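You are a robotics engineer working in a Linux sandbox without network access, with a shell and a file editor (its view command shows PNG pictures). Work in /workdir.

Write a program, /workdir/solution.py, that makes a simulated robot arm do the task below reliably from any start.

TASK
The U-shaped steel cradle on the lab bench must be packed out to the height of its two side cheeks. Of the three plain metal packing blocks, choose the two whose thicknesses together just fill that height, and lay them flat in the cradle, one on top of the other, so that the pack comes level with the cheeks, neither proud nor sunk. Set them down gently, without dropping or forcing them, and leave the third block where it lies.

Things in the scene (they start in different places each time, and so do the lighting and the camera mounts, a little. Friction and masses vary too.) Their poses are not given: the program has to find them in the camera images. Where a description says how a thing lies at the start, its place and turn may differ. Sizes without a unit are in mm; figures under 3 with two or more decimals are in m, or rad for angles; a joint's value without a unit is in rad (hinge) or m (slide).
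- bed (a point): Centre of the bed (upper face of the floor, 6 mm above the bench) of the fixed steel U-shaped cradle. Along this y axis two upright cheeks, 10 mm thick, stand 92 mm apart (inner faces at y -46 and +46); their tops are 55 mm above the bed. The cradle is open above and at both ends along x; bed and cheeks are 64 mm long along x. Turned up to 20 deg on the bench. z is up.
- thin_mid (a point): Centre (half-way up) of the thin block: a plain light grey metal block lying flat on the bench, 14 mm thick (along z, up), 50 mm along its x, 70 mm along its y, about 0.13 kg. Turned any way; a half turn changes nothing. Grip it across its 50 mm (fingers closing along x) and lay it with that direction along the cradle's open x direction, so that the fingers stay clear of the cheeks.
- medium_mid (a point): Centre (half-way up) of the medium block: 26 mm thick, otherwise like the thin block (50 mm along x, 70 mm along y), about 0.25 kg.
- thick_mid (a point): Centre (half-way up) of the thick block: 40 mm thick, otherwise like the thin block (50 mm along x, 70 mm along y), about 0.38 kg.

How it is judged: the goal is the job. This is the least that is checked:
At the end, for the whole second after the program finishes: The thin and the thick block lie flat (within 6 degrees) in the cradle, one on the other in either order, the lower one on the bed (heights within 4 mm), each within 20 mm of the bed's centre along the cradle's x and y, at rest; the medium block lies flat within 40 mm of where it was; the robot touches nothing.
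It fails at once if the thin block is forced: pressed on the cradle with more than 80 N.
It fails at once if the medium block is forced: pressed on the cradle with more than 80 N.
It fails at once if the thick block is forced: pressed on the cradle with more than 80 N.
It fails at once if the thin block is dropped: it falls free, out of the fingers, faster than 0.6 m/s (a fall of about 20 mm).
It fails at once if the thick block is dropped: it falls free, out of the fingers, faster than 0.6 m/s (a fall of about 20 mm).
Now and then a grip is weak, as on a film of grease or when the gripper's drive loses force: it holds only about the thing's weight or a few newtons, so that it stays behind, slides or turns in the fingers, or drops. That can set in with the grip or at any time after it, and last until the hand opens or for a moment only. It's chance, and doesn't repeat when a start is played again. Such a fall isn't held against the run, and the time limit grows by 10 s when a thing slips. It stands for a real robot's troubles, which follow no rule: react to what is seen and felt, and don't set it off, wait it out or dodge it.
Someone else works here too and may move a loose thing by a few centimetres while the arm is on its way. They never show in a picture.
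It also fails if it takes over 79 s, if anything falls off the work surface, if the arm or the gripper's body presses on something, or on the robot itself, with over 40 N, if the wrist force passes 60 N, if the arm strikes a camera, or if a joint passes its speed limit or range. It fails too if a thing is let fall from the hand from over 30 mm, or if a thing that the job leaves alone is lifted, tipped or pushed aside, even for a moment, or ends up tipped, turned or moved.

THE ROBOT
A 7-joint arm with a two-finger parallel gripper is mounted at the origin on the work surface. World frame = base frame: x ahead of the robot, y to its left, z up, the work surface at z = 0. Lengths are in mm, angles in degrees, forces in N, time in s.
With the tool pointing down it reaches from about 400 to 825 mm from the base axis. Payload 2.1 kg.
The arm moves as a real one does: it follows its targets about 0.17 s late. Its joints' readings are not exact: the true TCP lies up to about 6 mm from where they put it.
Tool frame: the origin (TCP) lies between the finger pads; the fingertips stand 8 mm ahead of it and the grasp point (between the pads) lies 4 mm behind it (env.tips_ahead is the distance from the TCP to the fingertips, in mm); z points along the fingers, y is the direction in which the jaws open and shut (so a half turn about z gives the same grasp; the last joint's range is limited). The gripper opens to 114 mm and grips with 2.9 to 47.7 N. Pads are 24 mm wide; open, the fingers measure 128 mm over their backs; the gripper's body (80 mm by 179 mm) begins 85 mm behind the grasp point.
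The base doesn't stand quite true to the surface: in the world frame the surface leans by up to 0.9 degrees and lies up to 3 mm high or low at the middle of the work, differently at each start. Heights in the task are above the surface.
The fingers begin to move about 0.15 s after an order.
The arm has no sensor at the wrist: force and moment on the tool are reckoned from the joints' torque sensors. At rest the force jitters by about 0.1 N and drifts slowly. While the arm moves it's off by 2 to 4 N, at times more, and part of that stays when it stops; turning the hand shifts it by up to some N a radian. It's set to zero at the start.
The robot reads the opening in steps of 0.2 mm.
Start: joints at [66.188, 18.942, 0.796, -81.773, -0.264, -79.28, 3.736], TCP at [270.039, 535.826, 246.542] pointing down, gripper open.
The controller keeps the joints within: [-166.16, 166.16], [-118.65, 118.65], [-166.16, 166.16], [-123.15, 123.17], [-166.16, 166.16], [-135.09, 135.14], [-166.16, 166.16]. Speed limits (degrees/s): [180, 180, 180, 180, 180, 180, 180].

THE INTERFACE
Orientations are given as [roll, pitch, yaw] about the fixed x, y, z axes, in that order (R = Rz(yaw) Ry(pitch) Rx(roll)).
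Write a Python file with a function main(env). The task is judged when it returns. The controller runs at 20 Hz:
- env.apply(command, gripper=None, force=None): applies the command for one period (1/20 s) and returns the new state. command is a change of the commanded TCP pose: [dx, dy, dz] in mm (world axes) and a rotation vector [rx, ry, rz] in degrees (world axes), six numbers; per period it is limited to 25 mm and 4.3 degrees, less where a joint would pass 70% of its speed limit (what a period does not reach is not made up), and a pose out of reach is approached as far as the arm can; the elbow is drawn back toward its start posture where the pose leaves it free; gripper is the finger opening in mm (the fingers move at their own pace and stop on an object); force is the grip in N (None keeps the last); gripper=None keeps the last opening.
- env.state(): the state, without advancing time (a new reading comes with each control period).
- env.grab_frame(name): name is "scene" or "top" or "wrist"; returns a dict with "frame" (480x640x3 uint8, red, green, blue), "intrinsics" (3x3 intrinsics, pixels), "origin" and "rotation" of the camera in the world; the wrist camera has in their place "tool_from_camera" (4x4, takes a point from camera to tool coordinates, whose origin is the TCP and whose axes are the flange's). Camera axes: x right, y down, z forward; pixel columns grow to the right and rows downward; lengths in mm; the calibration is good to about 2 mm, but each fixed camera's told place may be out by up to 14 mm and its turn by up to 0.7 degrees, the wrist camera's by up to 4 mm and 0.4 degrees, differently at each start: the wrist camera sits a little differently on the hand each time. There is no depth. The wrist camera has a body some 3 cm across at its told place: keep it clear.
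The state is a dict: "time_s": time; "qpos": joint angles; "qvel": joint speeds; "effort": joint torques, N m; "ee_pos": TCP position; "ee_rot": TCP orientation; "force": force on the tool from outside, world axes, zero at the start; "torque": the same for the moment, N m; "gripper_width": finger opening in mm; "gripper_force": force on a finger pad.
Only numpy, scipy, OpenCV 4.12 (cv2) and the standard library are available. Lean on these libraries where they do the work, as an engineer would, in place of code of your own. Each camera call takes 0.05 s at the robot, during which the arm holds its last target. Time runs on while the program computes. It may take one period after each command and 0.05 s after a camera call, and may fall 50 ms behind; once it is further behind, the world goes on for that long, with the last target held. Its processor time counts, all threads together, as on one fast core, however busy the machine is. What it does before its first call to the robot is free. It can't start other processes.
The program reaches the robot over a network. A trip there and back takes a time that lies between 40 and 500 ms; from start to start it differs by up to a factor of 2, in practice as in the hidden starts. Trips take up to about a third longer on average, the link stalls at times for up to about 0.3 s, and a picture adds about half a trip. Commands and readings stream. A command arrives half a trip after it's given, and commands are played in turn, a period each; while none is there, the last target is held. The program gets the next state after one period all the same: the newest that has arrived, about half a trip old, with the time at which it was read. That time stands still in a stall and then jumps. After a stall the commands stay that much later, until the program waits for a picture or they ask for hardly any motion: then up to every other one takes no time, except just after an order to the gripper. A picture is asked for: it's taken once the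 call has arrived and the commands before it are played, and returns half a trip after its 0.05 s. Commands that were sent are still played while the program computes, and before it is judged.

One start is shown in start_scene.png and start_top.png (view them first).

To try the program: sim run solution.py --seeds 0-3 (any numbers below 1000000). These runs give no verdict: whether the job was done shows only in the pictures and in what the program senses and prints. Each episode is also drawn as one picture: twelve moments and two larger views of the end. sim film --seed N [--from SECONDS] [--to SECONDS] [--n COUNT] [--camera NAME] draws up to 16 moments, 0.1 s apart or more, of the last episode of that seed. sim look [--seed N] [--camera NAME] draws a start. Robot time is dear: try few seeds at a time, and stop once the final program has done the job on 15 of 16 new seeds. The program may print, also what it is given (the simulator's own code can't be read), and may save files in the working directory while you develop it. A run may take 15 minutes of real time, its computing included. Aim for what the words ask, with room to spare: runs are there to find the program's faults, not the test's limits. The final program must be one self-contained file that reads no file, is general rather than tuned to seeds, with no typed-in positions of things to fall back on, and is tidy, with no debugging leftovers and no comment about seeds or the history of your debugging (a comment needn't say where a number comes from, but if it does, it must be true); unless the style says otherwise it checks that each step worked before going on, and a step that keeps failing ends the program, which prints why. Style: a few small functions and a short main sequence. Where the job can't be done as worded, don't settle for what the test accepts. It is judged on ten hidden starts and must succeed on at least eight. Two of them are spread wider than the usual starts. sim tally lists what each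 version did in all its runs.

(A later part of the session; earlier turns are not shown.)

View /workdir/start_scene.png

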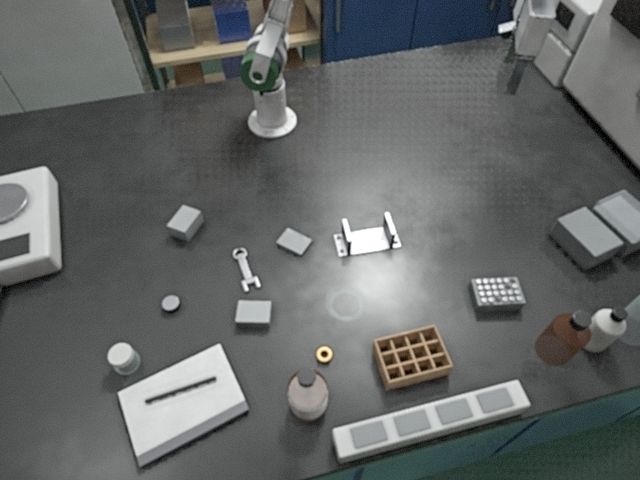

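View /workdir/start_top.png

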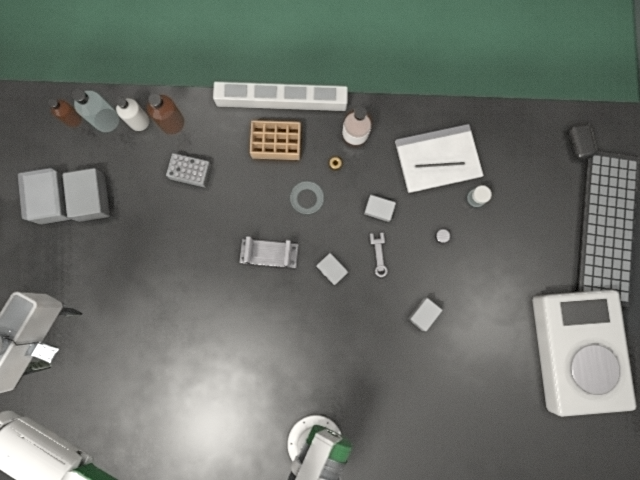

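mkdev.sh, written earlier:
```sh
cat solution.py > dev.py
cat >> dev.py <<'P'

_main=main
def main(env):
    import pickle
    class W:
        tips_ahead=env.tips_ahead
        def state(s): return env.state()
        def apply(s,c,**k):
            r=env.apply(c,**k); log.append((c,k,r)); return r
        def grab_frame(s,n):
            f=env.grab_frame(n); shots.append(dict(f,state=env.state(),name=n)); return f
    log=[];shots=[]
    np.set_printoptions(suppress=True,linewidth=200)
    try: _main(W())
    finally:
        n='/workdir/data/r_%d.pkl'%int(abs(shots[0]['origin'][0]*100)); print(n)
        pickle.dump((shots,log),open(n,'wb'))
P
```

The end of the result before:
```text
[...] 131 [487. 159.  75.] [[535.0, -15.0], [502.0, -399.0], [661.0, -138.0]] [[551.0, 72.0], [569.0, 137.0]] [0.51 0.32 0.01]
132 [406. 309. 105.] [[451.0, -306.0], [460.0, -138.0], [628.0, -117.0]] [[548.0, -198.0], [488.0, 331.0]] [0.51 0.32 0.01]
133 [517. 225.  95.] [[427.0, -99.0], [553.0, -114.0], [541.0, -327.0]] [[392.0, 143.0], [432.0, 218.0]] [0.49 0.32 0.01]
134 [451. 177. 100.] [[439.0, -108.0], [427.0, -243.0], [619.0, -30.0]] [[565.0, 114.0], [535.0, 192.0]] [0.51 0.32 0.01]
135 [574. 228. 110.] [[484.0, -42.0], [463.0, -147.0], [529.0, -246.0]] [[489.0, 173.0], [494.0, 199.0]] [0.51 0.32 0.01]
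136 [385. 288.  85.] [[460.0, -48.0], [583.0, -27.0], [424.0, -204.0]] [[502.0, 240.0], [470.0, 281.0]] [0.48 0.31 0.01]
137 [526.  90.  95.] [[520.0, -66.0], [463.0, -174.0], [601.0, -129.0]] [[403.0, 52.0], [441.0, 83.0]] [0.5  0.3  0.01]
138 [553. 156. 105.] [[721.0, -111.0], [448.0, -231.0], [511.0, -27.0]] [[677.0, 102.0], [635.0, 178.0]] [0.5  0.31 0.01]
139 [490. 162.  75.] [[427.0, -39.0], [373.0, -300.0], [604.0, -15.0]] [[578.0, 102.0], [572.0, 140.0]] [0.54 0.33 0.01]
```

```bash
cd /workdir; sh mkdev.sh; sim run dev.py --seeds 0-1
```

```text
seed 0: ran (74.18 s, 2.73 s of it while the program computed)
  peaks (forces smoothed over 0.04 s; joint_speed as a share of its limit): {'wrist_N': 11.47, 'joint_speed': 0.25}
  printed:
       cradle [503.8 272.5   8.4  70.    0.    0. ] 0.99
       block [494.7   4.1  35.6  75.2   0.    0. ] 1.0 5.3
       block [553.4 -54.3  16.4 158.    0.    0. ] 0.27 45.9
       block [514.8  82.7  29.2  70.9   0.    0. ] 0.11 14.5
       block [ 588.9 -108.5   14.7   47.8    0.     0. ] 1.0 1.3
       block [ 564.5 -154.7   40.5  138.6    0.     0. ] 0.36 19.0
       block [556.5 -56.6  24.5 137.8   0.    0. ] 0.39 25.6
       block [ 494.2 -402.    39.2    0.7    0.     0. ] 1.0 2.5
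       block [ 508.9 -454.4   20.3    0.8    0.     0. ] 0.42 38.4
       block [ 569.9 -414.6   15.9    0.9    0.     0. ] 0.44 10.0
    t 9.5833
       block [ 495.2 -401.7   40.2    0.6    0.     0. ] 1.0 0.7
       grip 49.98 21.975236535072327 17.5583
       held [-0.2 -0.8 17.3  0.1  0.6  0.1] 0.95 [ 0.1 -0.3 18.1]
       set True 2.5 24.8167
       block [503.3 279.2  61.8  70.3   0.    0. ] 0.97 3.1
       block [493.9 232.6  54.7 154.7 -10.9 -13.2] 0.64 17.1
       block [513.2 319.7  42.2 159.7   0.    0. ] 0.48 8.5
       block [503.5 278.1  62.2  70.2   0.    0. ] 0.95 1.4
       grip 49.98 21.99266016483307 36.0917
       held [-2.4 -0.8  7.6  0.2  0.1  0. ] 0.95 [ 0.2  0.2 19.2]
       set True 2.2 40.3667
       block [502.8 273.1  48.9  70.6   0.    0. ] 0.89 13.4
       block [514.3 308.   73.9  69.8   0.    0. ] 0.69 19.7
       block [475.6 217.9  89.5 159.7   0.    0. ] 0.36 52.6
    t 43.7
       block [ 590.3 -109.2   14.3   48.1    0.     0. ] 1.0 0.6
       grip 49.776 21.99666827917099 51.625
       held [ 0.6 -0.5  4.5 -0.6  5.9 -0.1] 0.83 [ 0.1 -0.4  1.7]
       set True 5.6 57.0333
       block [503.2 275.6  72.1  70.   -8.    1.2] 0.97 8.1
       block [484.8 226.6   4.4 160.3   0.    0. ] 0.64 47.6
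       block [519.  328.6  25.3 159.9   2.1   8.4] 0.62 8.7
       block [504.6 275.6  66.2  69.8   0.    0. ] 0.92 3.6
       grip 49.776 22.000485956668854 65.8917
       held [-1.7 -0.5  1.4 -0.6  5.5 -0.1] 0.83 [-0.  -0.4  2.3]
       set True 5.2 69.8
       block [505.2 274.2  61.9  70.    0.    0. ] 0.98 10.0
       block [519.5 328.5  21.9 159.8   0.    0. ] 0.61 16.0
       block [481.9 216.8   8.  160.1   0.    0. ] 0.58 62.9
    Packed: the top is -1.4 mm from the cheeks' and 2.1 mm off centre.
    /workdir/data/r_35822.pkl
seed 1: stopped at 79.00 s: out of time (79.0 s, 2.48 s of it while the program computed)
  peaks (forces smoothed over 0.04 s; joint_speed as a share of its limit): {'wrist_N': 18.44, 'joint_speed': 0.42}
  printed:
       cradle [595.9 247.5   2.4 107.4   0.    0. ] 0.77
       block [527.  -36.2  11.7   0.3   0.    0. ] 1.0 1.9
       block [464.1 -28.1  39.8   0.1   0.    0. ] 0.36 22.1
       block [596.3  60.3 286.5  89.9   0.    0. ] 0.0 0.2
       block [ 674.6 -113.4   37.3  161.5    0.     0. ] 1.0 2.1
       block [ 741.4 -135.2   34.7  161.6    0.     0. ] 0.31 36.1
       block [733.1 -77.   43.8 150.7 -15.    6.7] 0.39 16.4
       block [ 451.4 -235.6   26.5  105.7    0.     0. ] 1.0 1.2
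       block [ 470.8 -166.1  307.1  106.     0.     0. ] 0.03 0.0
       block [ 476.3 -156.7   23.6   13.6    0.     0. ] 0.5 11.5
    t 9.675
       block [ 677.5 -110.    37.4  -18.5    0.     0. ] 0.94 0.1
       grip 49.98 21.99547916650772 23.125
       held [ 7.7  0.6 18.9 -0.3 56.2 -0.3] 0.69 [-0.2  0.8 18. ]
       set True 2.4 31.0417
       block [595.5 248.4  43.  107.8   0.    0. ] 0.97 8.2
       block [674.8 320.7  77.2 168.4   0.    0. ] 0.7 1.6
       block [583.  283.5  54.4 107.4   0.    0. ] 0.64 16.9
    t 34.4583
       block [528.7 -33.1  12.8   0.    0.    0. ] 1.0 0.8
       grip 49.776 21.999335289001465 42.8583
       held [ 7.   1.5  8.6 -0.2 49.1 -0.2] 0.73 [0.6 0.3 3. ]
       set True 10.9 48.6583
       block [593.5 254.2  63.6 107.3  -7.1   1.4] 0.98 7.2
       block [549.  268.1 288.1  15.    0.    0. ] 0.03 0.2
       block [601.7 211.6  23.   18.    0.    0. ] 0.47 28.0
       block [593.6 255.5  59.9 107.2   0.    0. ] 1.0 1.3
       grip 49.776 21.977055966854095 57.975
       held [ 6.7  1.2  8.9  0.5 54.8  0.3] 0.72 [-0.2  1.   2.6]
       set True 9.5 62.9
       block [595.9 249.7  67.  107.1  -5.2   1.8] 0.98 5.5
       block [611.2 198.5  -5.4  17.    0.    0. ] 0.64 34.3
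       block [ 598.9  308.8 -167.5   17.3   -1.8   14.1] 0.78 14.2
       block [595.2 252.5  60.7 108.1   0.    0. ] 0.92 3.5
    14 mm block: it is not where it was seen 67.8083
       block [595.4 251.5  61.7 107.7   0.    0. ] 0.73 4.8
       block [607.9 228.9  74.4   1.7  29.5 -17.5] 0.53 33.9
       block [578.7 300.9  -5.8  17.3  -4.8  21.4] 0.67 21.9
       block [595.5 250.5  59.  107.4   0.    0. ] 0.77 3.3
       grip 49.776 21.977766752243042 75.0167
       held [ 8.1  2.1  9.8  0.1 53.4  0. ] 0.72 [-0.3  1.1  2.4]
    /workdir/data/r_36193.pkl
seed 0 drawn, picture: /workdir/pics/film_4_0.png
seed 1 drawn, picture: /workdir/pics/film_4_1.png
2 run
```

```bash
cd /workdir; cat > show.py <<'E'
import pickle,cv2,numpy as np,sys
S,l=pickle.load(open(sys.argv[1],'rb'))
I=[]
for i,s in enumerate(S):
    if len(sys.argv)>2 and str(i) not in sys.argv[2].split(','): continue
    im=s['frame'][:,:,::-1].copy()
    if s['name']=='wrist': im=im[60:460,120:560].copy()
    else: im=cv2.resize(im,(440,400))
    cv2.putText(im,'%d t=%.1f'%(i,s['state']['time_s']),(5,20),0,.6,(0,255,255),2);I.append(im)
while len(I)%4:I.append(I[0]*0)
cv2.imwrite(sys.argv[3] if len(sys.argv)>3 else 'm.png',np.vstack([np.hstack(I[i:i+4]) for i in range(0,len(I),4)]))
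E
python3 show.py data/r_36193.pkl; cp m.png m1.png; python3 show.py data/r_35822.pkl
```

View /workdir/m.png

View /workdir/m1.png

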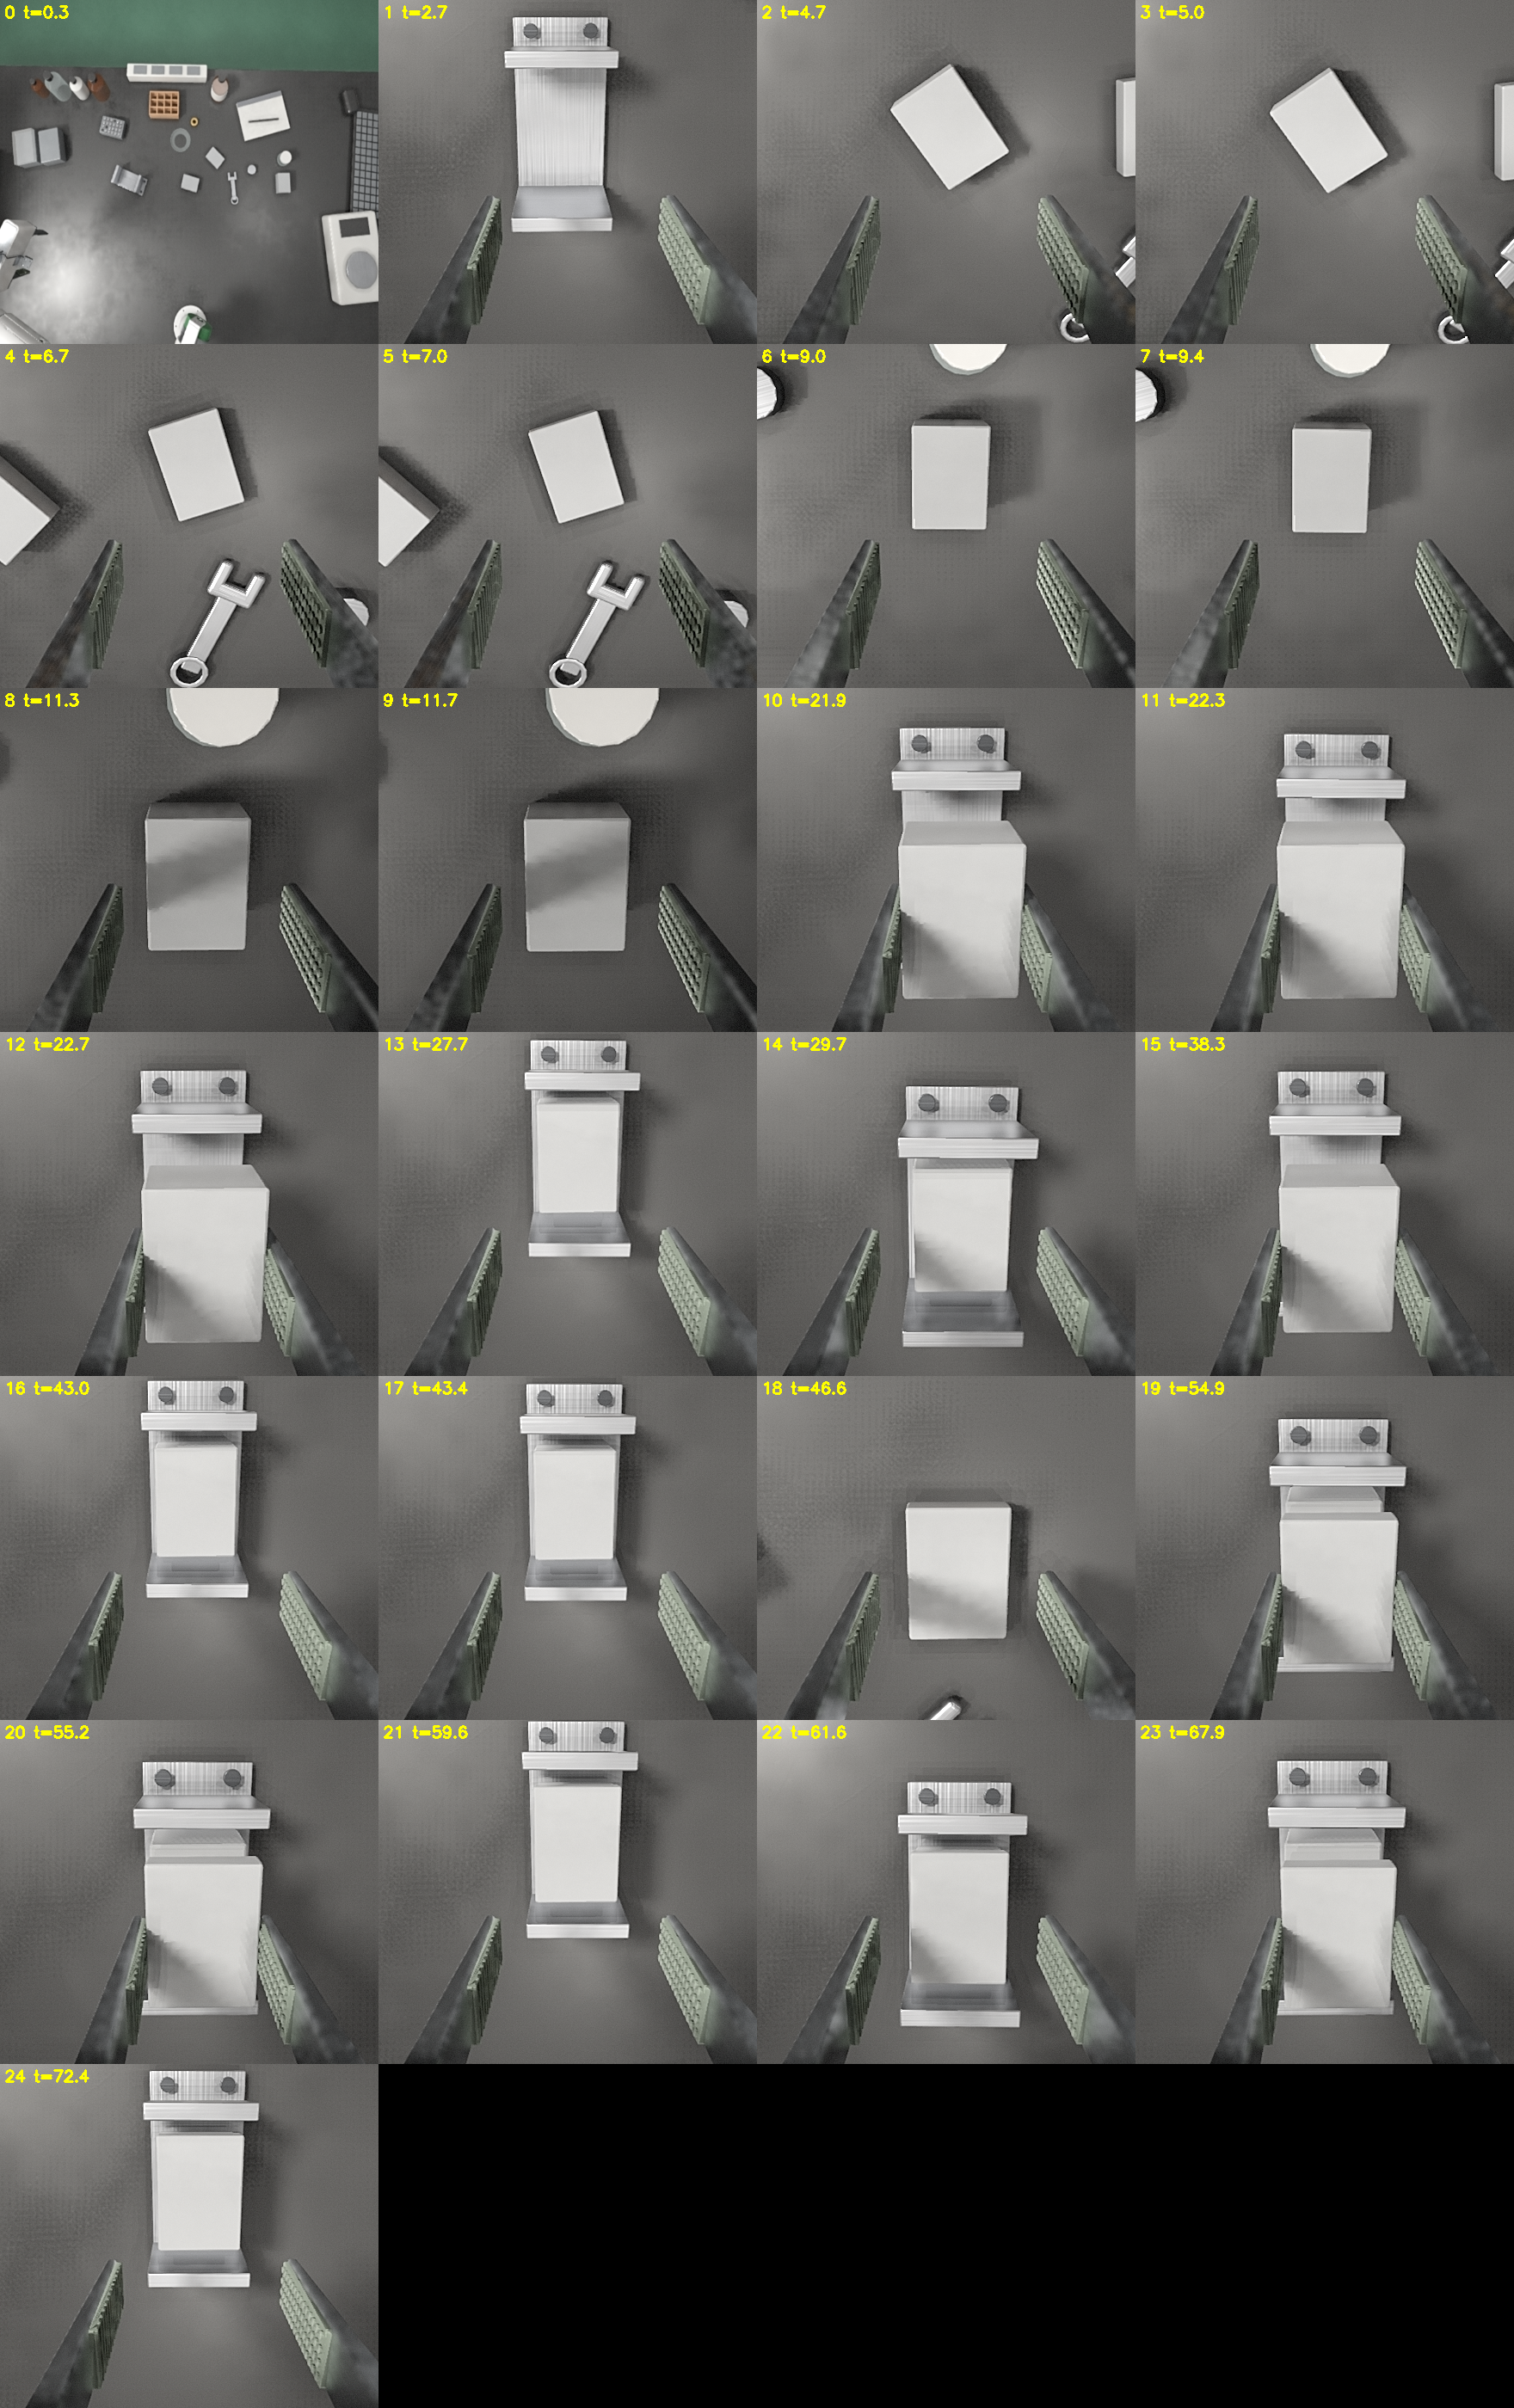

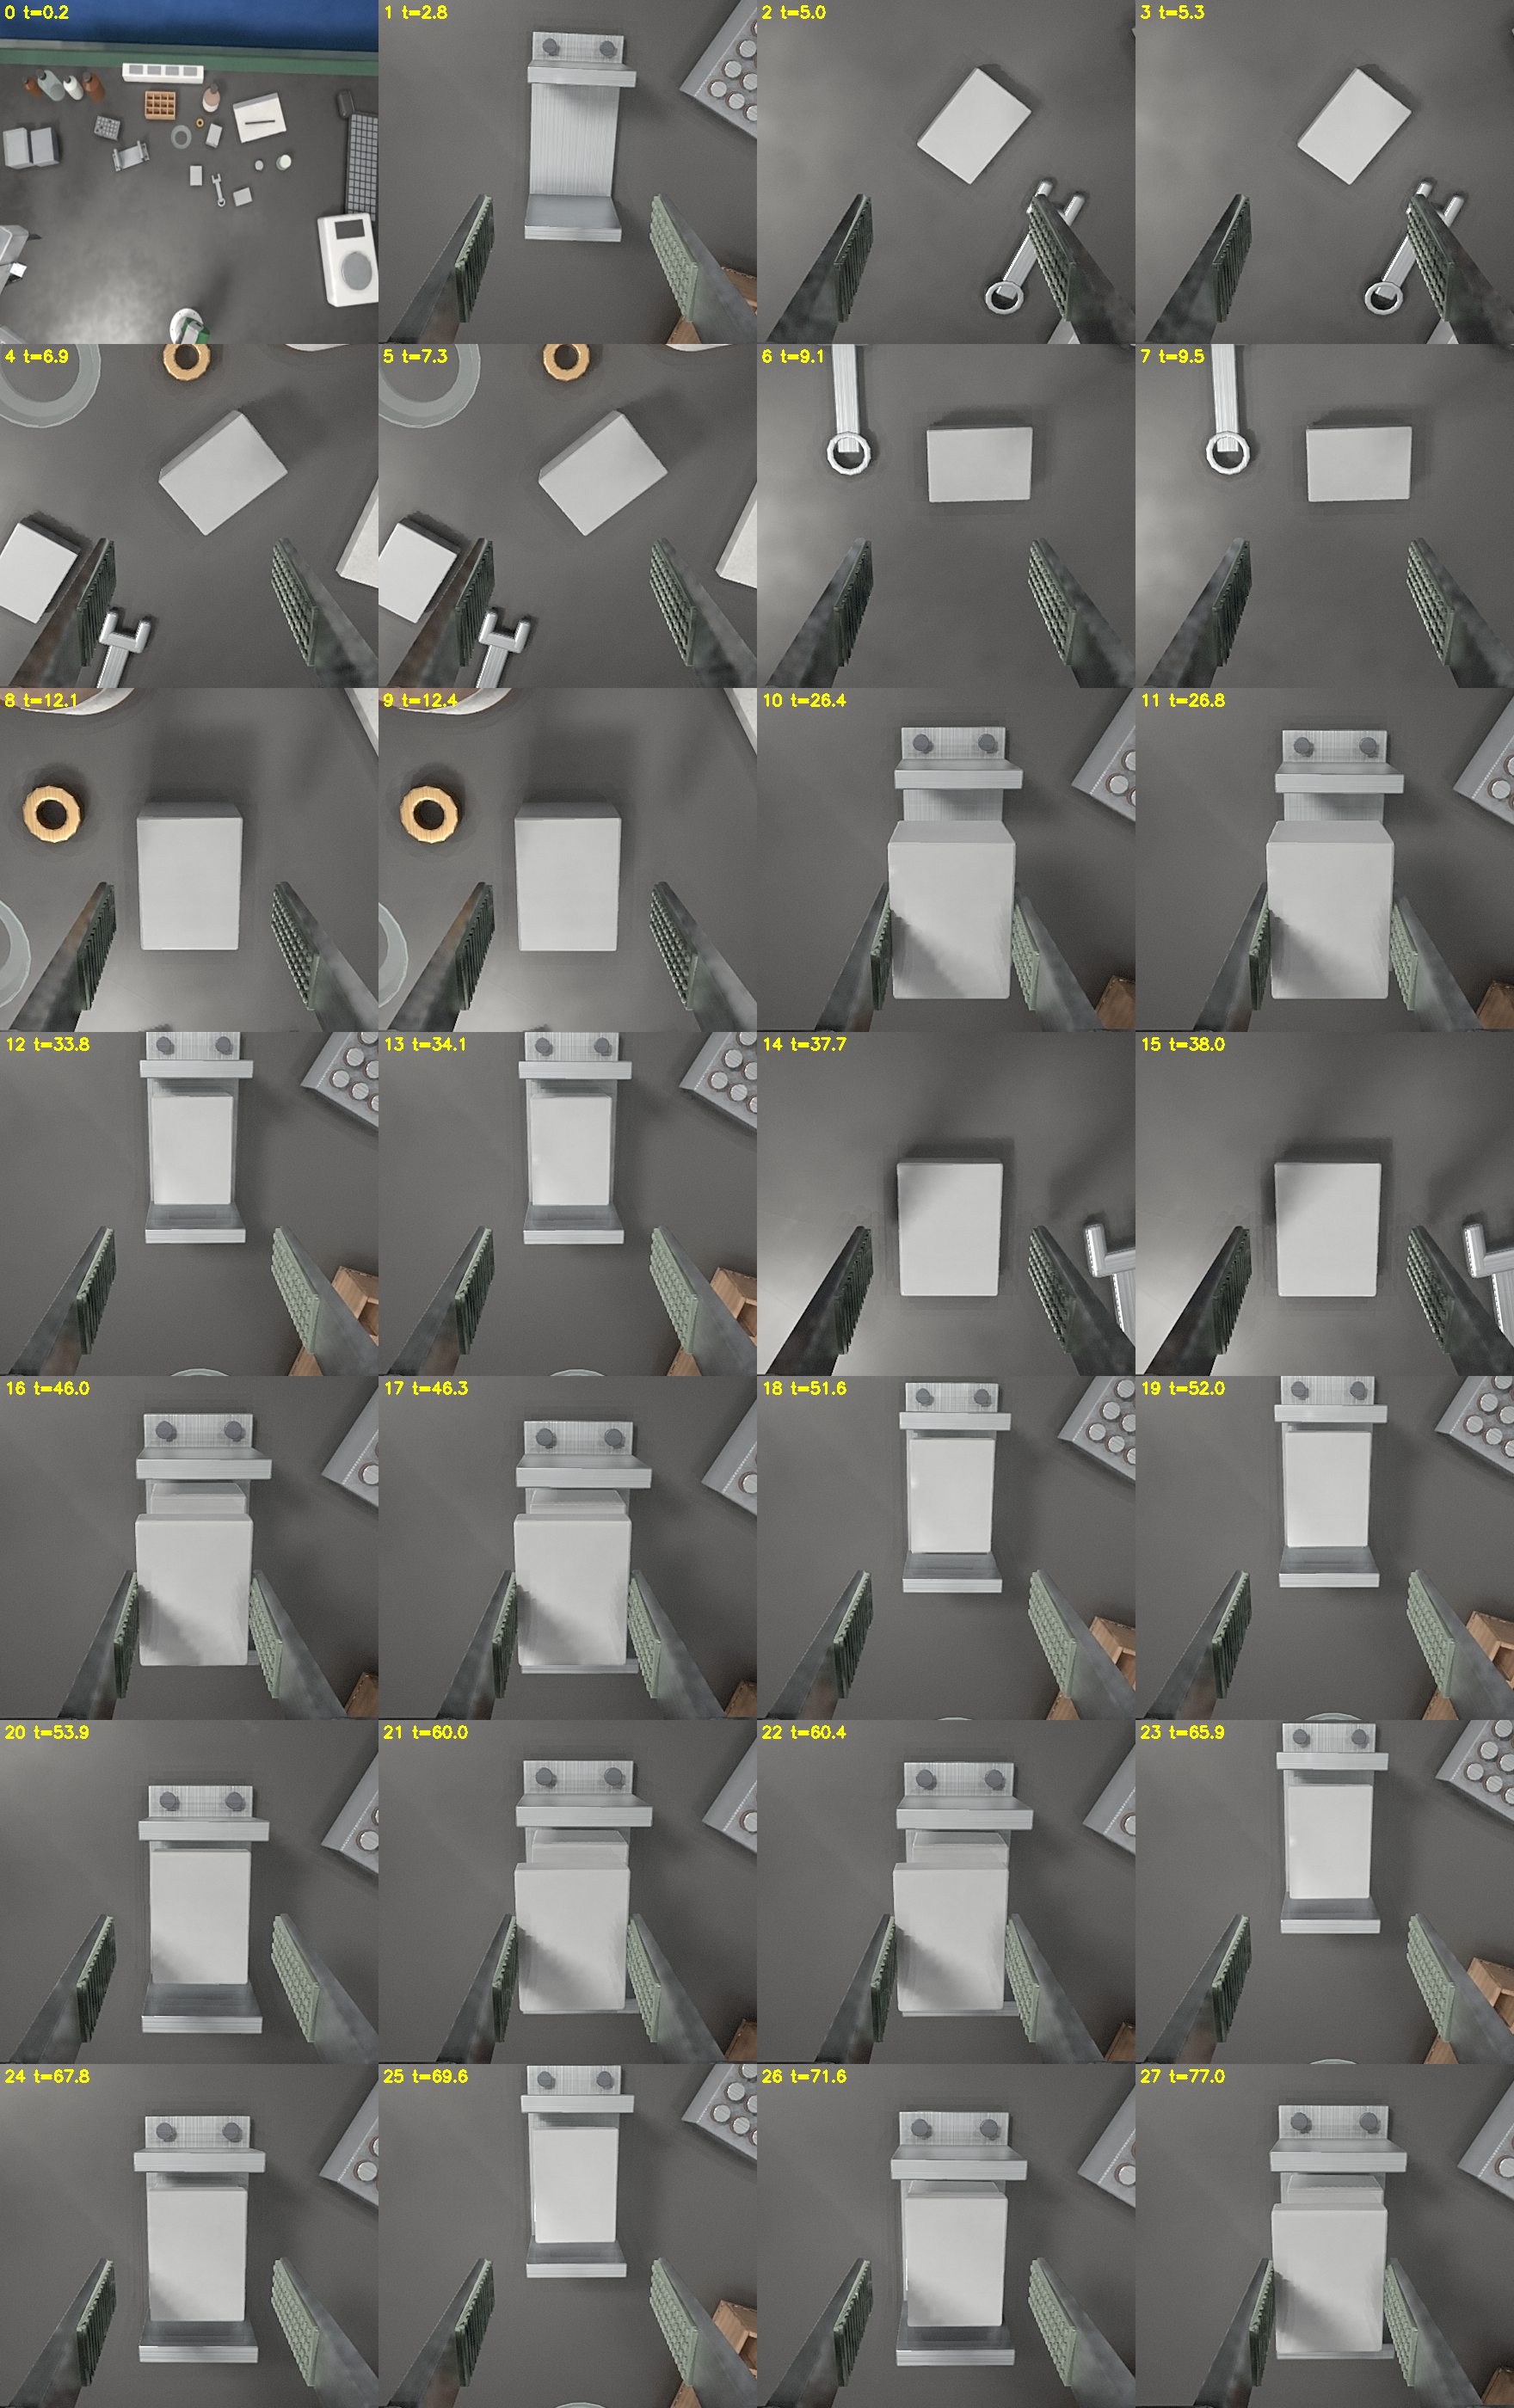

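```bash
cd /workdir; cat > lg.py <<'E'
import pickle,numpy as np,sys
np.set_printoptions(precision=2,suppress=True,linewidth=200)
S,l=pickle.load(open(sys.argv[1],'rb'))
a,b=map(float,sys.argv[2:4]);n=int(sys.argv[4]) if len(sys.argv)>4 else 1
c=np.zeros(6)
for i,(d,k,s) in enumerate(l):
    if a<=s['time_s']<=b and (i%n==0 or k): print('%.2f'%s['time_s'],d,k or '',s['ee_pos'],s['ee_rot'][2].round(1),s['force'],'qv%.1f'%abs(s['qvel']).max(),'w%.1f f%.1f'%(s['gripper_width'],s['gripper_force']))
for s in S:
    if a<=s['state']['time_s']<=b: print('shot',s['state']['time_s'],s['state']['ee_pos'],abs(s['state']['qvel']).max())
E
python3 lg.py data/r_36193.pkl 11 14.5;python3 lg.py data/r_36193.pkl 14.5 32 4
```

```text
11.03 [ 0. -0. -8.  0. -0.  0.]  [ 667.57 -115.97  129.78] -17.4 [-6.97  1.72 -0.3 ] qv17.6 w74.1 f0.0
11.07 [ 0.   -0.   -9.34  0.   -0.    0.  ]  [ 670.73 -114.48  129.21] -17.8 [-7.51  1.36  0.42] qv11.1 w74.1 f0.0
11.12 [ 0.   -0.   -9.34  0.   -0.    0.  ]  [ 672.53 -113.37  127.9 ] -18.1 [-7.28  0.73 -0.54] qv7.3 w74.1 f0.0
11.18 [ 0. -0. -8.  0. -0.  0.]  [ 673.24 -112.47  125.51] -18.2 [-7.65  0.85  1.34] qv4.6 w74.1 f0.0
11.22 [ 0.    0.   -6.67  0.   -0.    0.  ]  [ 673.6  -112.12  122.6 ] -18.3 [-8.35 -0.27  0.72] qv4.4 w74.1 f0.0
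11.28 [ 0.    0.   -5.34  0.   -0.    0.  ]  [ 674.7  -112.31  118.56] -18.4 [-7.98  0.55  1.13] qv14.2 w74.1 f0.0
11.32 [ 0.  0. -4.  0. -0.  0.]  [ 676.3  -112.77  112.32] -18.4 [-7.51  1.9   1.39] qv18.8 w74.1 f0.0
11.38 [ 0.    0.   -2.67  0.   -0.    0.  ]  [ 677.28 -113.14  104.48] -18.5 [-6.5   1.73  1.01] qv19.5 w74.1 f0.0
11.43 [ 0.    0.   -1.33  0.   -0.    0.  ]  [ 677.03 -113.27   95.79] -18.5 [-7.34  0.4   0.45] qv15.3 w74.1 f0.0
11.48 [0. 0. 0. 0. 0. 0.]  [ 675.71 -113.18   85.74] -18.5 [-7.02  0.87  0.53] qv13.3 w74.1 f0.0
11.53 [0. 0. 0. 0. 0. 0.]  [ 674.71 -113.15   79.19] -18.5 [-6.92  0.8   0.2 ] qv11.9 w74.1 f0.0
11.57 [0. 0. 0. 0. 0. 0.]  [ 673.58 -113.11   72.33] -18.5 [-7.05  1.05 -0.44] qv9.8 w74.1 f0.0
11.62 [0. 0. 0. 0. 0. 0.]  [ 673.44 -113.21   66.66] -18.6 [-7.55  0.56 -0.28] qv11.6 w74.1 f0.0
11.68 [0. 0. 0. 0. 0. 0.]  [ 673.69 -113.39   62.39] -18.6 [-7.56  0.5  -0.43] qv8.1 w74.1 f0.0
11.72 [0. 0. 0. 0. 0. 0.]  [ 673.79 -113.51   59.44] -18.6 [-7.49  0.96 -0.15] qv5.5 w74.1 f0.0
12.47 [ 0.23  0.29  0.08 -0.   -0.01  0.01]  [ 674.21 -114.08   54.27] -18.6 [-7.52  0.21  0.98] qv0.3 w74.1 f0.0
12.53 [ 0.47  0.58  0.16 -0.   -0.01  0.02]  [ 674.21 -114.05   54.26] -18.6 [-7.52  0.15  0.94] qv0.1 w74.1 f0.0
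12.57 [ 0.47  0.58  0.16 -0.   -0.01  0.02]  [ 674.22 -114.05   54.26] -18.6 [-7.57  0.31  1.08] qv0.1 w74.1 f0.0
12.62 [ 0.47  0.58  0.16 -0.   -0.01  0.02]  [ 674.22 -114.04   54.25] -18.6 [-7.51  0.36  0.99] qv0.3 w74.1 f0.0
12.68 [ 0.47  0.58  0.16 -0.   -0.01  0.02]  [ 674.2  -114.06   54.25] -18.6 [-7.37  0.38  1.07] qv0.2 w74.1 f0.0
12.72 [ 0.47  0.58  0.16 -0.   -0.01  0.02]  [ 674.23 -114.01   54.23] -18.6 [-7.68  0.21  0.94] qv0.9 w74.1 f0.0
12.78 [ 0.47  0.58  0.16 -0.   -0.01  0.02]  [ 674.3  -113.85   54.3 ] -18.6 [-7.97  0.36  0.8 ] qv1.8 w74.1 f0.0
12.82 [ 0.23  0.29  0.08 -0.   -0.01  0.01]  [ 674.5  -113.6    54.46] -18.6 [-7.84  0.18  0.75] qv2.0 w74.1 f0.0
12.88 [0. 0. 0. 0. 0. 0.]  [ 674.84 -112.76   54.6 ] -18.5 [-7.74  0.62  0.43] qv2.5 w74.1 f0.0
12.93 [0. 0. 0. 0. 0. 0.]  [ 675.16 -111.83   54.67] -18.5 [-7.47  0.41  0.06] qv2.6 w74.1 f0.0
12.97 [0. 0. 0. 0. 0. 0.]  [ 675.44 -111.03   54.73] -18.4 [-7.11  0.29  0.2 ] qv2.7 w74.1 f0.0
13.03 [0. 0. 0. 0. 0. 0.]  [ 675.52 -110.33   54.74] -18.4 [-7.67 -0.14  0.67] qv2.4 w74.1 f0.0
13.07 [0. 0. 0. 0. 0. 0.]  [ 675.64 -109.73   54.76] -18.4 [-7.64  0.38  0.38] qv2.5 w74.1 f0.0
13.12 [0. 0. 0. 0. 0. 0.]  [ 675.76 -109.34   54.79] -18.4 [-7.46  0.09  0.16] qv2.5 w74.1 f0.0
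13.18 [ 0.    0.   -0.64  0.    0.    0.  ]  [ 675.96 -108.87   54.91] -18.4 [-8.09 -0.12  0.17] qv2.5 w74.1 f0.0
13.22 [ 0.    0.   -0.64  0.    0.    0.  ]  [ 676.38 -108.65   55.17] -18.3 [-8.06  0.25  0.22] qv2.2 w74.1 f0.0
13.28 [ 0.    0.   -0.64  0.    0.    0.  ]  [ 676.76 -108.56   55.47] -18.3 [-7.71  0.69  0.3 ] qv2.3 w74.1 f0.0
13.32 [ 0.    0.   -0.64  0.    0.    0.  ]  [ 677.06 -108.54   55.73] -18.3 [-7.41  0.94  0.18] qv2.4 w74.1 f0.0
13.38 [ 0.    0.   -0.64  0.    0.    0.  ]  [ 677.28 -108.62   55.91] -18.3 [-7.48  0.79  0.45] qv2.1 w74.1 f0.0
13.43 [ 0.    0.   -0.16  0.    0.    0.  ]  [ 677.42 -108.79   56.04] -18.4 [-7.39  0.73  0.36] qv2.1 w74.1 f0.0
13.47 [0.   0.   0.13 0.   0.   0.  ]  [ 677.5  -108.99   56.  ] -18.4 [-7.54  1.16  0.74] qv2.1 w74.1 f0.0
13.53 [ 0.    0.   -0.04  0.    0.    0.  ]  [ 677.79 -109.19   55.86] -18.4 [-7.42  1.12  0.66] qv2.2 w74.1 f0.0
13.58 [ 0.    0.   -0.14  0.    0.    0.  ]  [ 678.3  -109.35   55.8 ] -18.4 [-7.81  0.97  0.37] qv1.8 w74.1 f0.0
13.63 [ 0.    0.   -0.07  0.    0.    0.  ]  [ 678.78 -109.48   55.68] -18.4 [-7.79  0.84 -0.07] qv2.1 w74.1 f0.0
13.68 [ 0.    0.   -0.11  0.    0.    0.  ]  [ 679.19 -109.56   55.63] -18.4 [-7.59  1.15  0.28] qv1.9 w74.1 f0.0
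13.72 [ 0.    0.   -0.06  0.    0.    0.  ]  [ 679.54 -109.6    55.51] -18.4 [-7.93  1.77 -0.3 ] qv2.0 w74.1 f0.0
13.78 [ 0.    0.   -0.12  0.    0.    0.  ]  [ 679.68 -109.67   55.32] -18.4 [-7.35  1.78 -0.4 ] qv2.1 w74.1 f0.0
13.82 [ 0.    0.   -0.19  0.    0.    0.  ]  [ 679.39 -109.66   54.85] -18.4 [-7.19  1.94 -0.63] qv1.7 w74.1 f0.0
13.88 [ 0.    0.   -0.47  0.    0.    0.  ]  [ 679.06 -109.61   54.38] -18.4 [-7.36  1.97 -0.36] qv1.8 w74.1 f0.0
13.93 [ 0.    0.   -0.47  0.    0.    0.  ]  [ 678.79 -109.58   53.95] -18.4 [-7.79  2.   -0.95] qv1.6 w74.1 f0.0
13.97 [ 0.    0.   -0.43  0.    0.    0.  ]  [ 678.54 -109.54   53.54] -18.4 [-7.43  1.83 -0.15] qv1.9 w74.1 f0.0
14.03 [ 0.    0.   -0.41  0.    0.    0.  ]  [ 678.3  -109.52   53.13] -18.4 [-7.55  1.92 -0.16] qv1.4 w74.1 f0.0
14.08 [ 0.    0.   -0.41  0.    0.    0.  ]  [ 678.15 -109.49   52.81] -18.4 [-7.45  1.9   0.38] qv1.5 w74.1 f0.0
14.12 [ 0.    0.   -0.31  0.    0.    0.  ]  [ 678.07 -109.47   52.56] -18.4 [-7.46  1.92  0.28] qv1.4 w74.1 f0.0
14.18 [ 0.    0.   -0.25  0.    0.    0.  ]  [ 677.99 -109.47   52.25] -18.4 [-7.33  1.86  0.39] qv1.6 w74.1 f0.0
14.22 [ 0.    0.   -0.32  0.    0.    0.  ]  [ 677.96 -109.46   51.93] -18.4 [-6.94  1.99  0.36] qv1.7 w74.1 f0.0
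14.28 [ 0.    0.   -0.32  0.    0.    0.  ]  [ 677.91 -109.45   51.54] -18.4 [-7.66  1.92  0.44] qv1.5 w74.1 f0.0
14.33 [ 0.    0.   -0.38  0.    0.    0.  ]  [ 677.9  -109.44   51.23] -18.4 [-7.61  1.37  0.53] qv1.5 w74.1 f0.0
14.38 [ 0.    0.   -0.31  0.    0.    0.  ]  [ 677.91 -109.43   50.97] -18.4 [-7.96  1.67  0.32] qv1.6 w74.1 f0.0
14.43 [ 0.    0.   -0.26  0.    0.    0.  ]  [ 677.91 -109.43   50.68] -18.4 [-7.68  1.58  0.06] qv1.4 w74.1 f0.0
14.47 [ 0.    0.   -0.29  0.    0.    0.  ]  [ 677.91 -109.43   50.41] -18.4 [-8.04  1.61  0.04] qv1.3 w74.1 f0.0
shot 12.075 [ 674.26 -114.06   54.67] 1.5432834054346494
shot 12.425 [ 674.22 -114.06   54.28] 0.29461143143143914
14.68 [ 0.    0.   -0.27  0.    0.    0.  ]  [ 677.96 -109.44   49.39] -18.4 [-7.67  1.99  0.1 ] qv1.3 w74.1 f0.0
14.88 [ 0.    0.   -0.22  0.    0.    0.  ]  [ 678.01 -109.44   48.46] -18.4 [-7.61  2.09  0.33] qv1.5 w74.1 f0.0
15.07 [ 0.   0.  -0.2  0.   0.   0. ]  [ 678.08 -109.44   47.65] -18.4 [-7.71  1.64  0.5 ] qv1.3 w74.1 f0.0
15.28 [ 0.    0.   -0.17  0.    0.    0.  ]  [ 678.11 -109.44   46.91] -18.4 [-8.18  1.42  0.14] qv1.0 w74.1 f0.0
15.47 [ 0.    0.   -0.24  0.    0.    0.  ]  [ 678.09 -109.46   45.95] -18.4 [-7.65  0.76  0.61] qv1.0 w74.1 f0.0
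15.68 [ 0.    0.   -0.36  0.    0.    0.  ]  [ 677.91 -109.42   44.49] -18.4 [-8.    0.7   0.29] qv1.0 w74.1 f0.0
15.88 [ 0.    0.   -0.37  0.    0.    0.  ]  [ 677.86 -109.42   43.25] -18.4 [-8.7   0.96  0.04] qv0.9 w74.1 f0.0
16.07 [ 0.    0.   -0.35  0.    0.    0.  ]  [ 677.82 -109.44   41.86] -18.4 [-9.15  0.82  0.61] qv0.8 w74.1 f0.0
16.27 [ 0.    0.   -0.31  0.    0.    0.  ]  [ 677.85 -109.41   40.53] -18.4 [-8.7   1.11  0.82] qv0.7 w74.1 f0.0
16.48 [ 0.    0.   -0.27  0.    0.    0.  ]  [ 677.83 -109.43   39.16] -18.4 [-8.67  0.63  0.74] qv0.6 w74.1 f0.0
16.68 [ 0.   0.  -0.4  0.   0.   0. ]  [ 677.83 -109.42   37.83] -18.4 [-9.02  1.04  1.28] qv0.9 w74.1 f0.0
16.88 [ 0.    0.   -0.34  0.    0.    0.  ]  [ 677.84 -109.42   36.47] -18.4 [-8.53  1.03  0.99] qv0.6 w74.1 f0.0
17.07 [ 0.    0.   -0.33  0.    0.    0.  ]  [ 677.83 -109.44   35.12] -18.4 [-8.35  0.75  1.08] qv0.6 w74.1 f0.0
17.27 [ 0.    0.   -0.34  0.    0.    0.  ]  [ 677.84 -109.41   33.78] -18.4 [-8.55  1.58  1.75] qv0.6 w74.1 f0.0
17.48 [ 0.    0.   -0.33  0.    0.    0.  ]  [ 677.83 -109.42   32.38] -18.4 [-7.71  1.52  0.99] qv0.6 w74.1 f0.0
17.68 [ 0.    0.   -0.33  0.    0.    0.  ]  [ 677.83 -109.42   31.02] -18.4 [-8.06  1.5   0.41] qv0.7 w74.1 f0.0
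17.87 [ 0.    0.   -0.34  0.    0.    0.  ]  [ 677.82 -109.42   29.78] -18.4 [-7.43  2.27  1.26] qv0.7 w74.1 f0.0
18.08 [ 0.    0.   -0.36  0.    0.    0.  ]  [ 677.82 -109.42   28.32] -18.4 [-8.08  1.84  0.9 ] qv0.7 w74.1 f0.0
18.27 [ 0.    0.   -0.28  0.    0.    0.  ]  [ 677.83 -109.42   27.04] -18.4 [-7.47  0.94  1.27] qv0.7 w74.1 f0.0
18.48 [ 0.    0.   -0.36  0.    0.    0.  ]  [ 677.83 -109.42   25.68] -18.4 [-8.27  0.65  1.42] qv0.7 w74.1 f0.0
18.67 [ 0.   0.  -0.3  0.   0.   0. ]  [ 677.83 -109.44   24.42] -18.4 [-7.5   0.63  1.06] qv0.6 w74.1 f0.0
18.88 [ 0.   0.  -0.4  0.   0.   0. ]  [ 677.84 -109.41   22.98] -18.4 [-7.47  0.29  0.81] qv0.7 w74.1 f0.0
19.07 [ 0.    0.   -0.01  0.    0.    0.  ]  [ 677.83 -109.42   21.68] -18.4 [-7.27 -0.47  0.81] qv0.6 w74.1 f0.0
19.27 [0. 0. 0. 0. 0. 0.]  [ 677.81 -109.41   20.3 ] -18.4 [-6.98 -0.19  0.76] qv0.6 w74.1 f0.0
19.48 [0. 0. 0. 0. 0. 0.]  [ 677.81 -109.41   19.54] -18.4 [-6.61  0.12  0.57] qv0.4 w74.1 f0.0
19.68 [0. 0. 0. 0. 0. 0.]  [ 677.82 -109.42   19.44] -18.4 [-7.01  0.    0.81] qv0.2 w74.1 f0.0
19.87 [0. 0. 0. 0. 0. 0.]  [ 677.81 -109.41   19.37] -18.4 [-6.89 -0.19  0.5 ] qv0.2 w74.1 f0.0
20.07 [0. 0. 0. 0. 0. 0.]  [ 677.79 -109.43   19.31] -18.4 [-7.1  -0.45  0.49] qv0.3 w74.1 f0.0
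20.27 [0. 0. 0. 0. 0. 0.]  [ 677.77 -109.42   19.25] -18.4 [-7.07 -0.11  0.59] qv0.3 w74.1 f0.0
20.48 [0. 0. 0. 0. 0. 0.]  [ 677.75 -109.42   19.19] -18.4 [-7.03 -0.09  0.28] qv0.3 w74.1 f0.0
20.68 [0. 0. 0. 0. 0. 0.]  [ 677.74 -109.4    19.15] -18.4 [-6.89 -0.48  0.55] qv0.2 w74.1 f0.0
20.88 [0. 0. 0. 0. 0. 0.]  [ 677.73 -109.4    19.12] -18.4 [-7.09 -0.64  0.38] qv0.2 w74.1 f0.0
21.07 [0. 0. 0. 0. 0. 0.]  [ 677.7  -109.42   19.06] -18.4 [-7.1  -0.66  0.59] qv0.3 w74.1 f0.0
21.28 [0. 0. 0. 0. 0. 0.]  [ 677.7  -109.4    19.02] -18.4 [-6.87 -0.65  0.58] qv0.2 w74.1 f0.0
21.48 [0. 0. 0. 0. 0. 0.]  [ 677.68 -109.41   18.99] -18.4 [-6.94 -0.42  0.76] qv0.2 w74.1 f0.0
21.68 [0. 0. 0. 0. 0. 0.]  [ 677.73 -109.39   18.95] -18.4 [-7.05 -0.65  0.62] qv0.2 w74.1 f0.0
21.88 [0. 0. 0. 0. 0. 0.]  [ 677.76 -109.39   18.95] -18.4 [-6.96 -0.6   0.65] qv0.1 w74.1 f0.0
22.07 [0. 0. 0. 0. 0. 0.]  [ 677.76 -109.42   18.94] -18.4 [-7.03 -0.57  0.71] qv0.2 w74.1 f0.0
22.27 [0. 0. 0. 0. 0. 0.]  [ 677.62 -109.39   18.8 ] -18.4 [-6.63 -0.77  1.01] qv0.3 w74.1 f0.0
22.38 [0. 0. 0. 0. 0. 0.] {'gripper': 0, 'force': 22} [ 677.59 -109.39   18.79] -18.4 [-6.94 -0.74  1.04] qv0.2 w74.1 f0.0
22.48 [0. 0. 0. 0. 0. 0.]  [ 677.62 -109.39   18.91] -18.4 [-6.62 -0.29  0.87] qv0.4 w74.1 f0.0
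22.68 [0. 0. 0. 0. 0. 0.]  [ 677.72 -109.42   19.26] -18.4 [-7.15  0.1   1.21] qv0.2 w74.1 f0.0
22.88 [0. 0. 0. 0. 0. 0.]  [ 677.53 -110.17   19.37] -18.3 [-7.31 -0.2   1.29] qv3.5 w55.1 f0.3
23.07 [0. 0. 0. 0. 0. 0.]  [ 677.48 -110.8    19.41] -18.4 [-7.62  2.44  1.34] qv1.4 w50.0 f22.0
23.28 [0.   0.   3.91 0.   0.   0.  ]  [ 677.49 -110.8    19.41] -18.4 [-7.63  2.26  1.31] qv0.6 w50.0 f22.0
23.48 [0.   0.   9.12 0.   0.   0.  ]  [ 677.48 -110.72   19.46] -18.3 [-7.29  1.67 -1.62] qv1.7 w50.0 f22.0
23.68 [0.   0.   5.21 0.   0.   0.  ]  [ 673.48 -108.01   27.8 ] -18.3 [-6.88  0.98 -6.88] qv18.1 w50.0 f22.0
23.88 [-1.06  1.7   0.   -0.   -0.    0.54]  [ 677.22 -108.71   59.92] -18.3 [-8.36  1.4  -5.73] qv15.9 w50.0 f22.0
24.07 [-5.29  8.51  0.   -0.   -0.    2.72]  [ 677.94 -108.36   85.04] -18.3 [-7.89  0.1  -6.04] qv7.2 w50.0 f22.0
24.27 [-7.41 11.92  0.   -0.   -0.    3.81]  [ 677.39 -106.48   93.21] -17.0 [-7.33 -0.24 -4.54] qv23.7 w50.0 f22.0
24.48 [-7.41 11.92  0.   -0.   -0.    3.81]  [659.09 -77.46  93.84] -7.8 [-4.88 -0.03 -5.31] qv42.3 w50.0 f22.0
24.67 [-7.41 11.92  0.    0.   -0.    3.81]  [633.33 -34.86  94.37] 5.2 [-4.97 -0.27 -4.85] qv48.7 w50.0 f22.0
24.88 [-7.41 11.92  0.    0.   -0.    3.81]  [602.41  14.99  94.65] 21.1 [-3.07 -1.24 -4.54] qv49.1 w50.0 f22.0
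25.07 [-4.1  12.91  0.    0.   -0.    3.81]  [572.95  63.04  94.82] 36.6 [-0.94 -0.97 -4.65] qv48.4 w50.0 f22.0
25.27 [ 3.68 11.14  0.    0.   -0.    3.81]  [543.86 111.37  94.95] 52.0 [-0.05 -0.67 -4.48] qv46.3 w50.0 f22.0
25.48 [11.54  5.52  0.    0.   -0.    3.81]  [525.12 159.34  94.98] 67.1 [-0.43  0.15 -5.37] qv44.0 w50.0 f22.0
25.68 [ 5.74  1.8   0.    0.   -0.    1.63]  [526.88 209.45  95.4 ] 82.7 [ 0.69  4.01 -5.05] qv60.5 w50.0 f22.0
25.88 [0. 0. 0. 0. 0. 0.]  [561.47 236.49  95.92] 97.2 [ 1.84  4.46 -4.69] qv55.9 w50.0 f22.0
26.08 [0. 0. 0. 0. 0. 0.]  [593.22 241.93  95.51] 105.2 [ 2.85  2.31 -5.08] qv23.2 w50.0 f22.0
26.99 [ 0.08 -0.03 -4.1  -0.   -0.01 -0.01]  [595.9  248.42  92.35] 107.5 [ 2.45  3.8  -4.93] qv0.4 w50.0 f22.0
27.18 [ 0.1  -0.04 -5.13 -0.   -0.01 -0.01]  [596.73 247.74  90.84] 107.4 [ 1.96  3.31 -4.74] qv5.1 w50.0 f22.0
27.40 [ 0.02 -0.01 -1.03 -0.   -0.   -0.  ]  [600.03 249.15  78.13] 107.4 [ 2.83  5.32 -4.4 ] qv12.8 w50.0 f22.0
27.59 [0. 0. 0. 0. 0. 0.]  [596.51 247.48  58.11] 107.4 [ 1.75  3.83 -4.23] qv7.5 w50.0 f22.0
27.80 [0. 0. 0. 0. 0. 0.]  [596.97 247.79  50.31] 107.4 [ 2.89  5.   -3.55] qv5.3 w50.0 f22.0
27.99 [ 0.    0.   -0.43  0.    0.    0.  ]  [595.89 247.35  48.74] 107.4 [ 3.18  5.59 -4.21] qv5.0 w50.0 f22.0
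28.19 [ 0.    0.   -0.43  0.    0.    0.  ]  [595.48 247.15  47.73] 107.4 [ 3.82  5.06 -4.62] qv4.5 w50.0 f22.0
28.39 [ 0.    0.   -0.43  0.    0.    0.  ]  [596.43 247.88  46.95] 107.4 [ 4.04  3.39 -4.61] qv3.9 w50.0 f22.0
28.59 [ 0.    0.   -0.43  0.    0.    0.  ]  [595.93 250.84  45.42] 107.6 [ 3.1   4.43 -4.88] qv3.5 w50.0 f22.0
28.79 [ 0.    0.   -0.43  0.    0.    0.  ]  [596.75 248.55  43.82] 107.4 [ 3.21  4.16 -4.98] qv4.4 w50.0 f22.0
28.99 [ 0.    0.   -0.43  0.    0.    0.  ]  [596.95 248.06  42.15] 107.4 [ 3.13  5.26 -5.1 ] qv3.3 w50.0 f22.0
29.19 [ 0.    0.   -0.43  0.    0.    0.  ]  [597.02 247.91  40.45] 107.4 [ 3.62  5.45 -5.13] qv3.2 w50.0 f22.0
29.38 [ 0.    0.   -0.43  0.    0.    0.  ]  [597.04 247.85  38.81] 107.4 [ 2.55  4.97 -4.33] qv3.1 w50.0 f22.0
29.59 [ 0.    0.   -0.43  0.    0.    0.  ]  [597.05 247.81  37.03] 107.4 [ 3.22  4.85 -4.11] qv2.8 w50.0 f22.0
29.79 [ 0.    0.   -0.43  0.    0.    0.  ]  [597.05 247.81  35.32] 107.4 [ 2.48  4.5  -4.36] qv2.6 w50.0 f22.0
30.00 [ 0.    0.   -0.43  0.    0.    0.  ]  [597.05 247.79  33.53] 107.4 [ 2.52  4.48 -4.5 ] qv2.3 w50.0 f22.0
30.20 [ 0.    0.   -0.43  0.    0.    0.  ]  [597.06 247.8   31.82] 107.4 [ 2.13  4.76 -4.52] qv2.2 w50.0 f22.0
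30.39 [ 0.    0.   -0.43  0.    0.    0.  ]  [597.06 247.81  30.18] 107.4 [ 2.24  5.72 -4.19] qv1.9 w50.0 f22.0
30.59 [ 0.    0.   -0.43  0.    0.    0.  ]  [597.07 247.8   28.47] 107.4 [ 2.93  5.56 -4.55] qv1.8 w50.0 f22.0
30.79 [ 0.    0.   -0.43  0.    0.    0.  ]  [597.09 247.81  27.03] 107.4 [ 2.59  5.66 -2.61] qv1.6 w50.0 f22.0
30.99 [ 0.    0.   -0.07  0.    0.    0.  ]  [597.96 248.14  26.84] 107.4 [2.14 4.48 2.84] qv1.4 w50.0 f22.0
31.09 [0. 0. 0. 0. 0. 0.] {'gripper': 74, 'force': 22} [598.48 248.27  26.62] 107.4 [1.75 4.45 4.96] qv1.5 w50.0 f22.0
31.19 [0. 0. 0. 0. 0. 0.]  [598.61 248.11  26.34] 107.4 [0.83 4.29 7.89] qv1.6 w50.0 f22.0
31.39 [0. 0. 0. 0. 0. 0.]  [598.97 248.32  26.45] 107.4 [1.86 4.26 3.78] qv1.2 w50.0 f22.0
31.59 [0. 0. 0. 0. 0. 0.]  [597.93 248.03  25.99] 107.4 [1.95 4.54 0.57] qv1.0 w68.7 f0.0
31.74 [0. 0. 0. 0. 0. 0.] {'gripper': 74, 'force': 22} [597.32 247.83  25.79] 107.4 [1.97 4.49 0.19] qv1.0 w73.8 f0.0
31.79 [0. 0. 0. 0. 0. 0.]  [597.19 247.78  25.75] 107.4 [1.86 4.73 0.12] qv1.3 w73.8 f0.0
31.99 [ 0.   0.   2.7  0.  -0.   0. ]  [596.83 247.65  25.59] 107.4 [1.94 5.11 0.07] qv1.2 w74.1 f0.0
shot 26.4417 [593.85 248.49  93.24] 2.323484427841014
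shot 26.7917 [595.71 248.29  92.42] 0.24993702489176572
```

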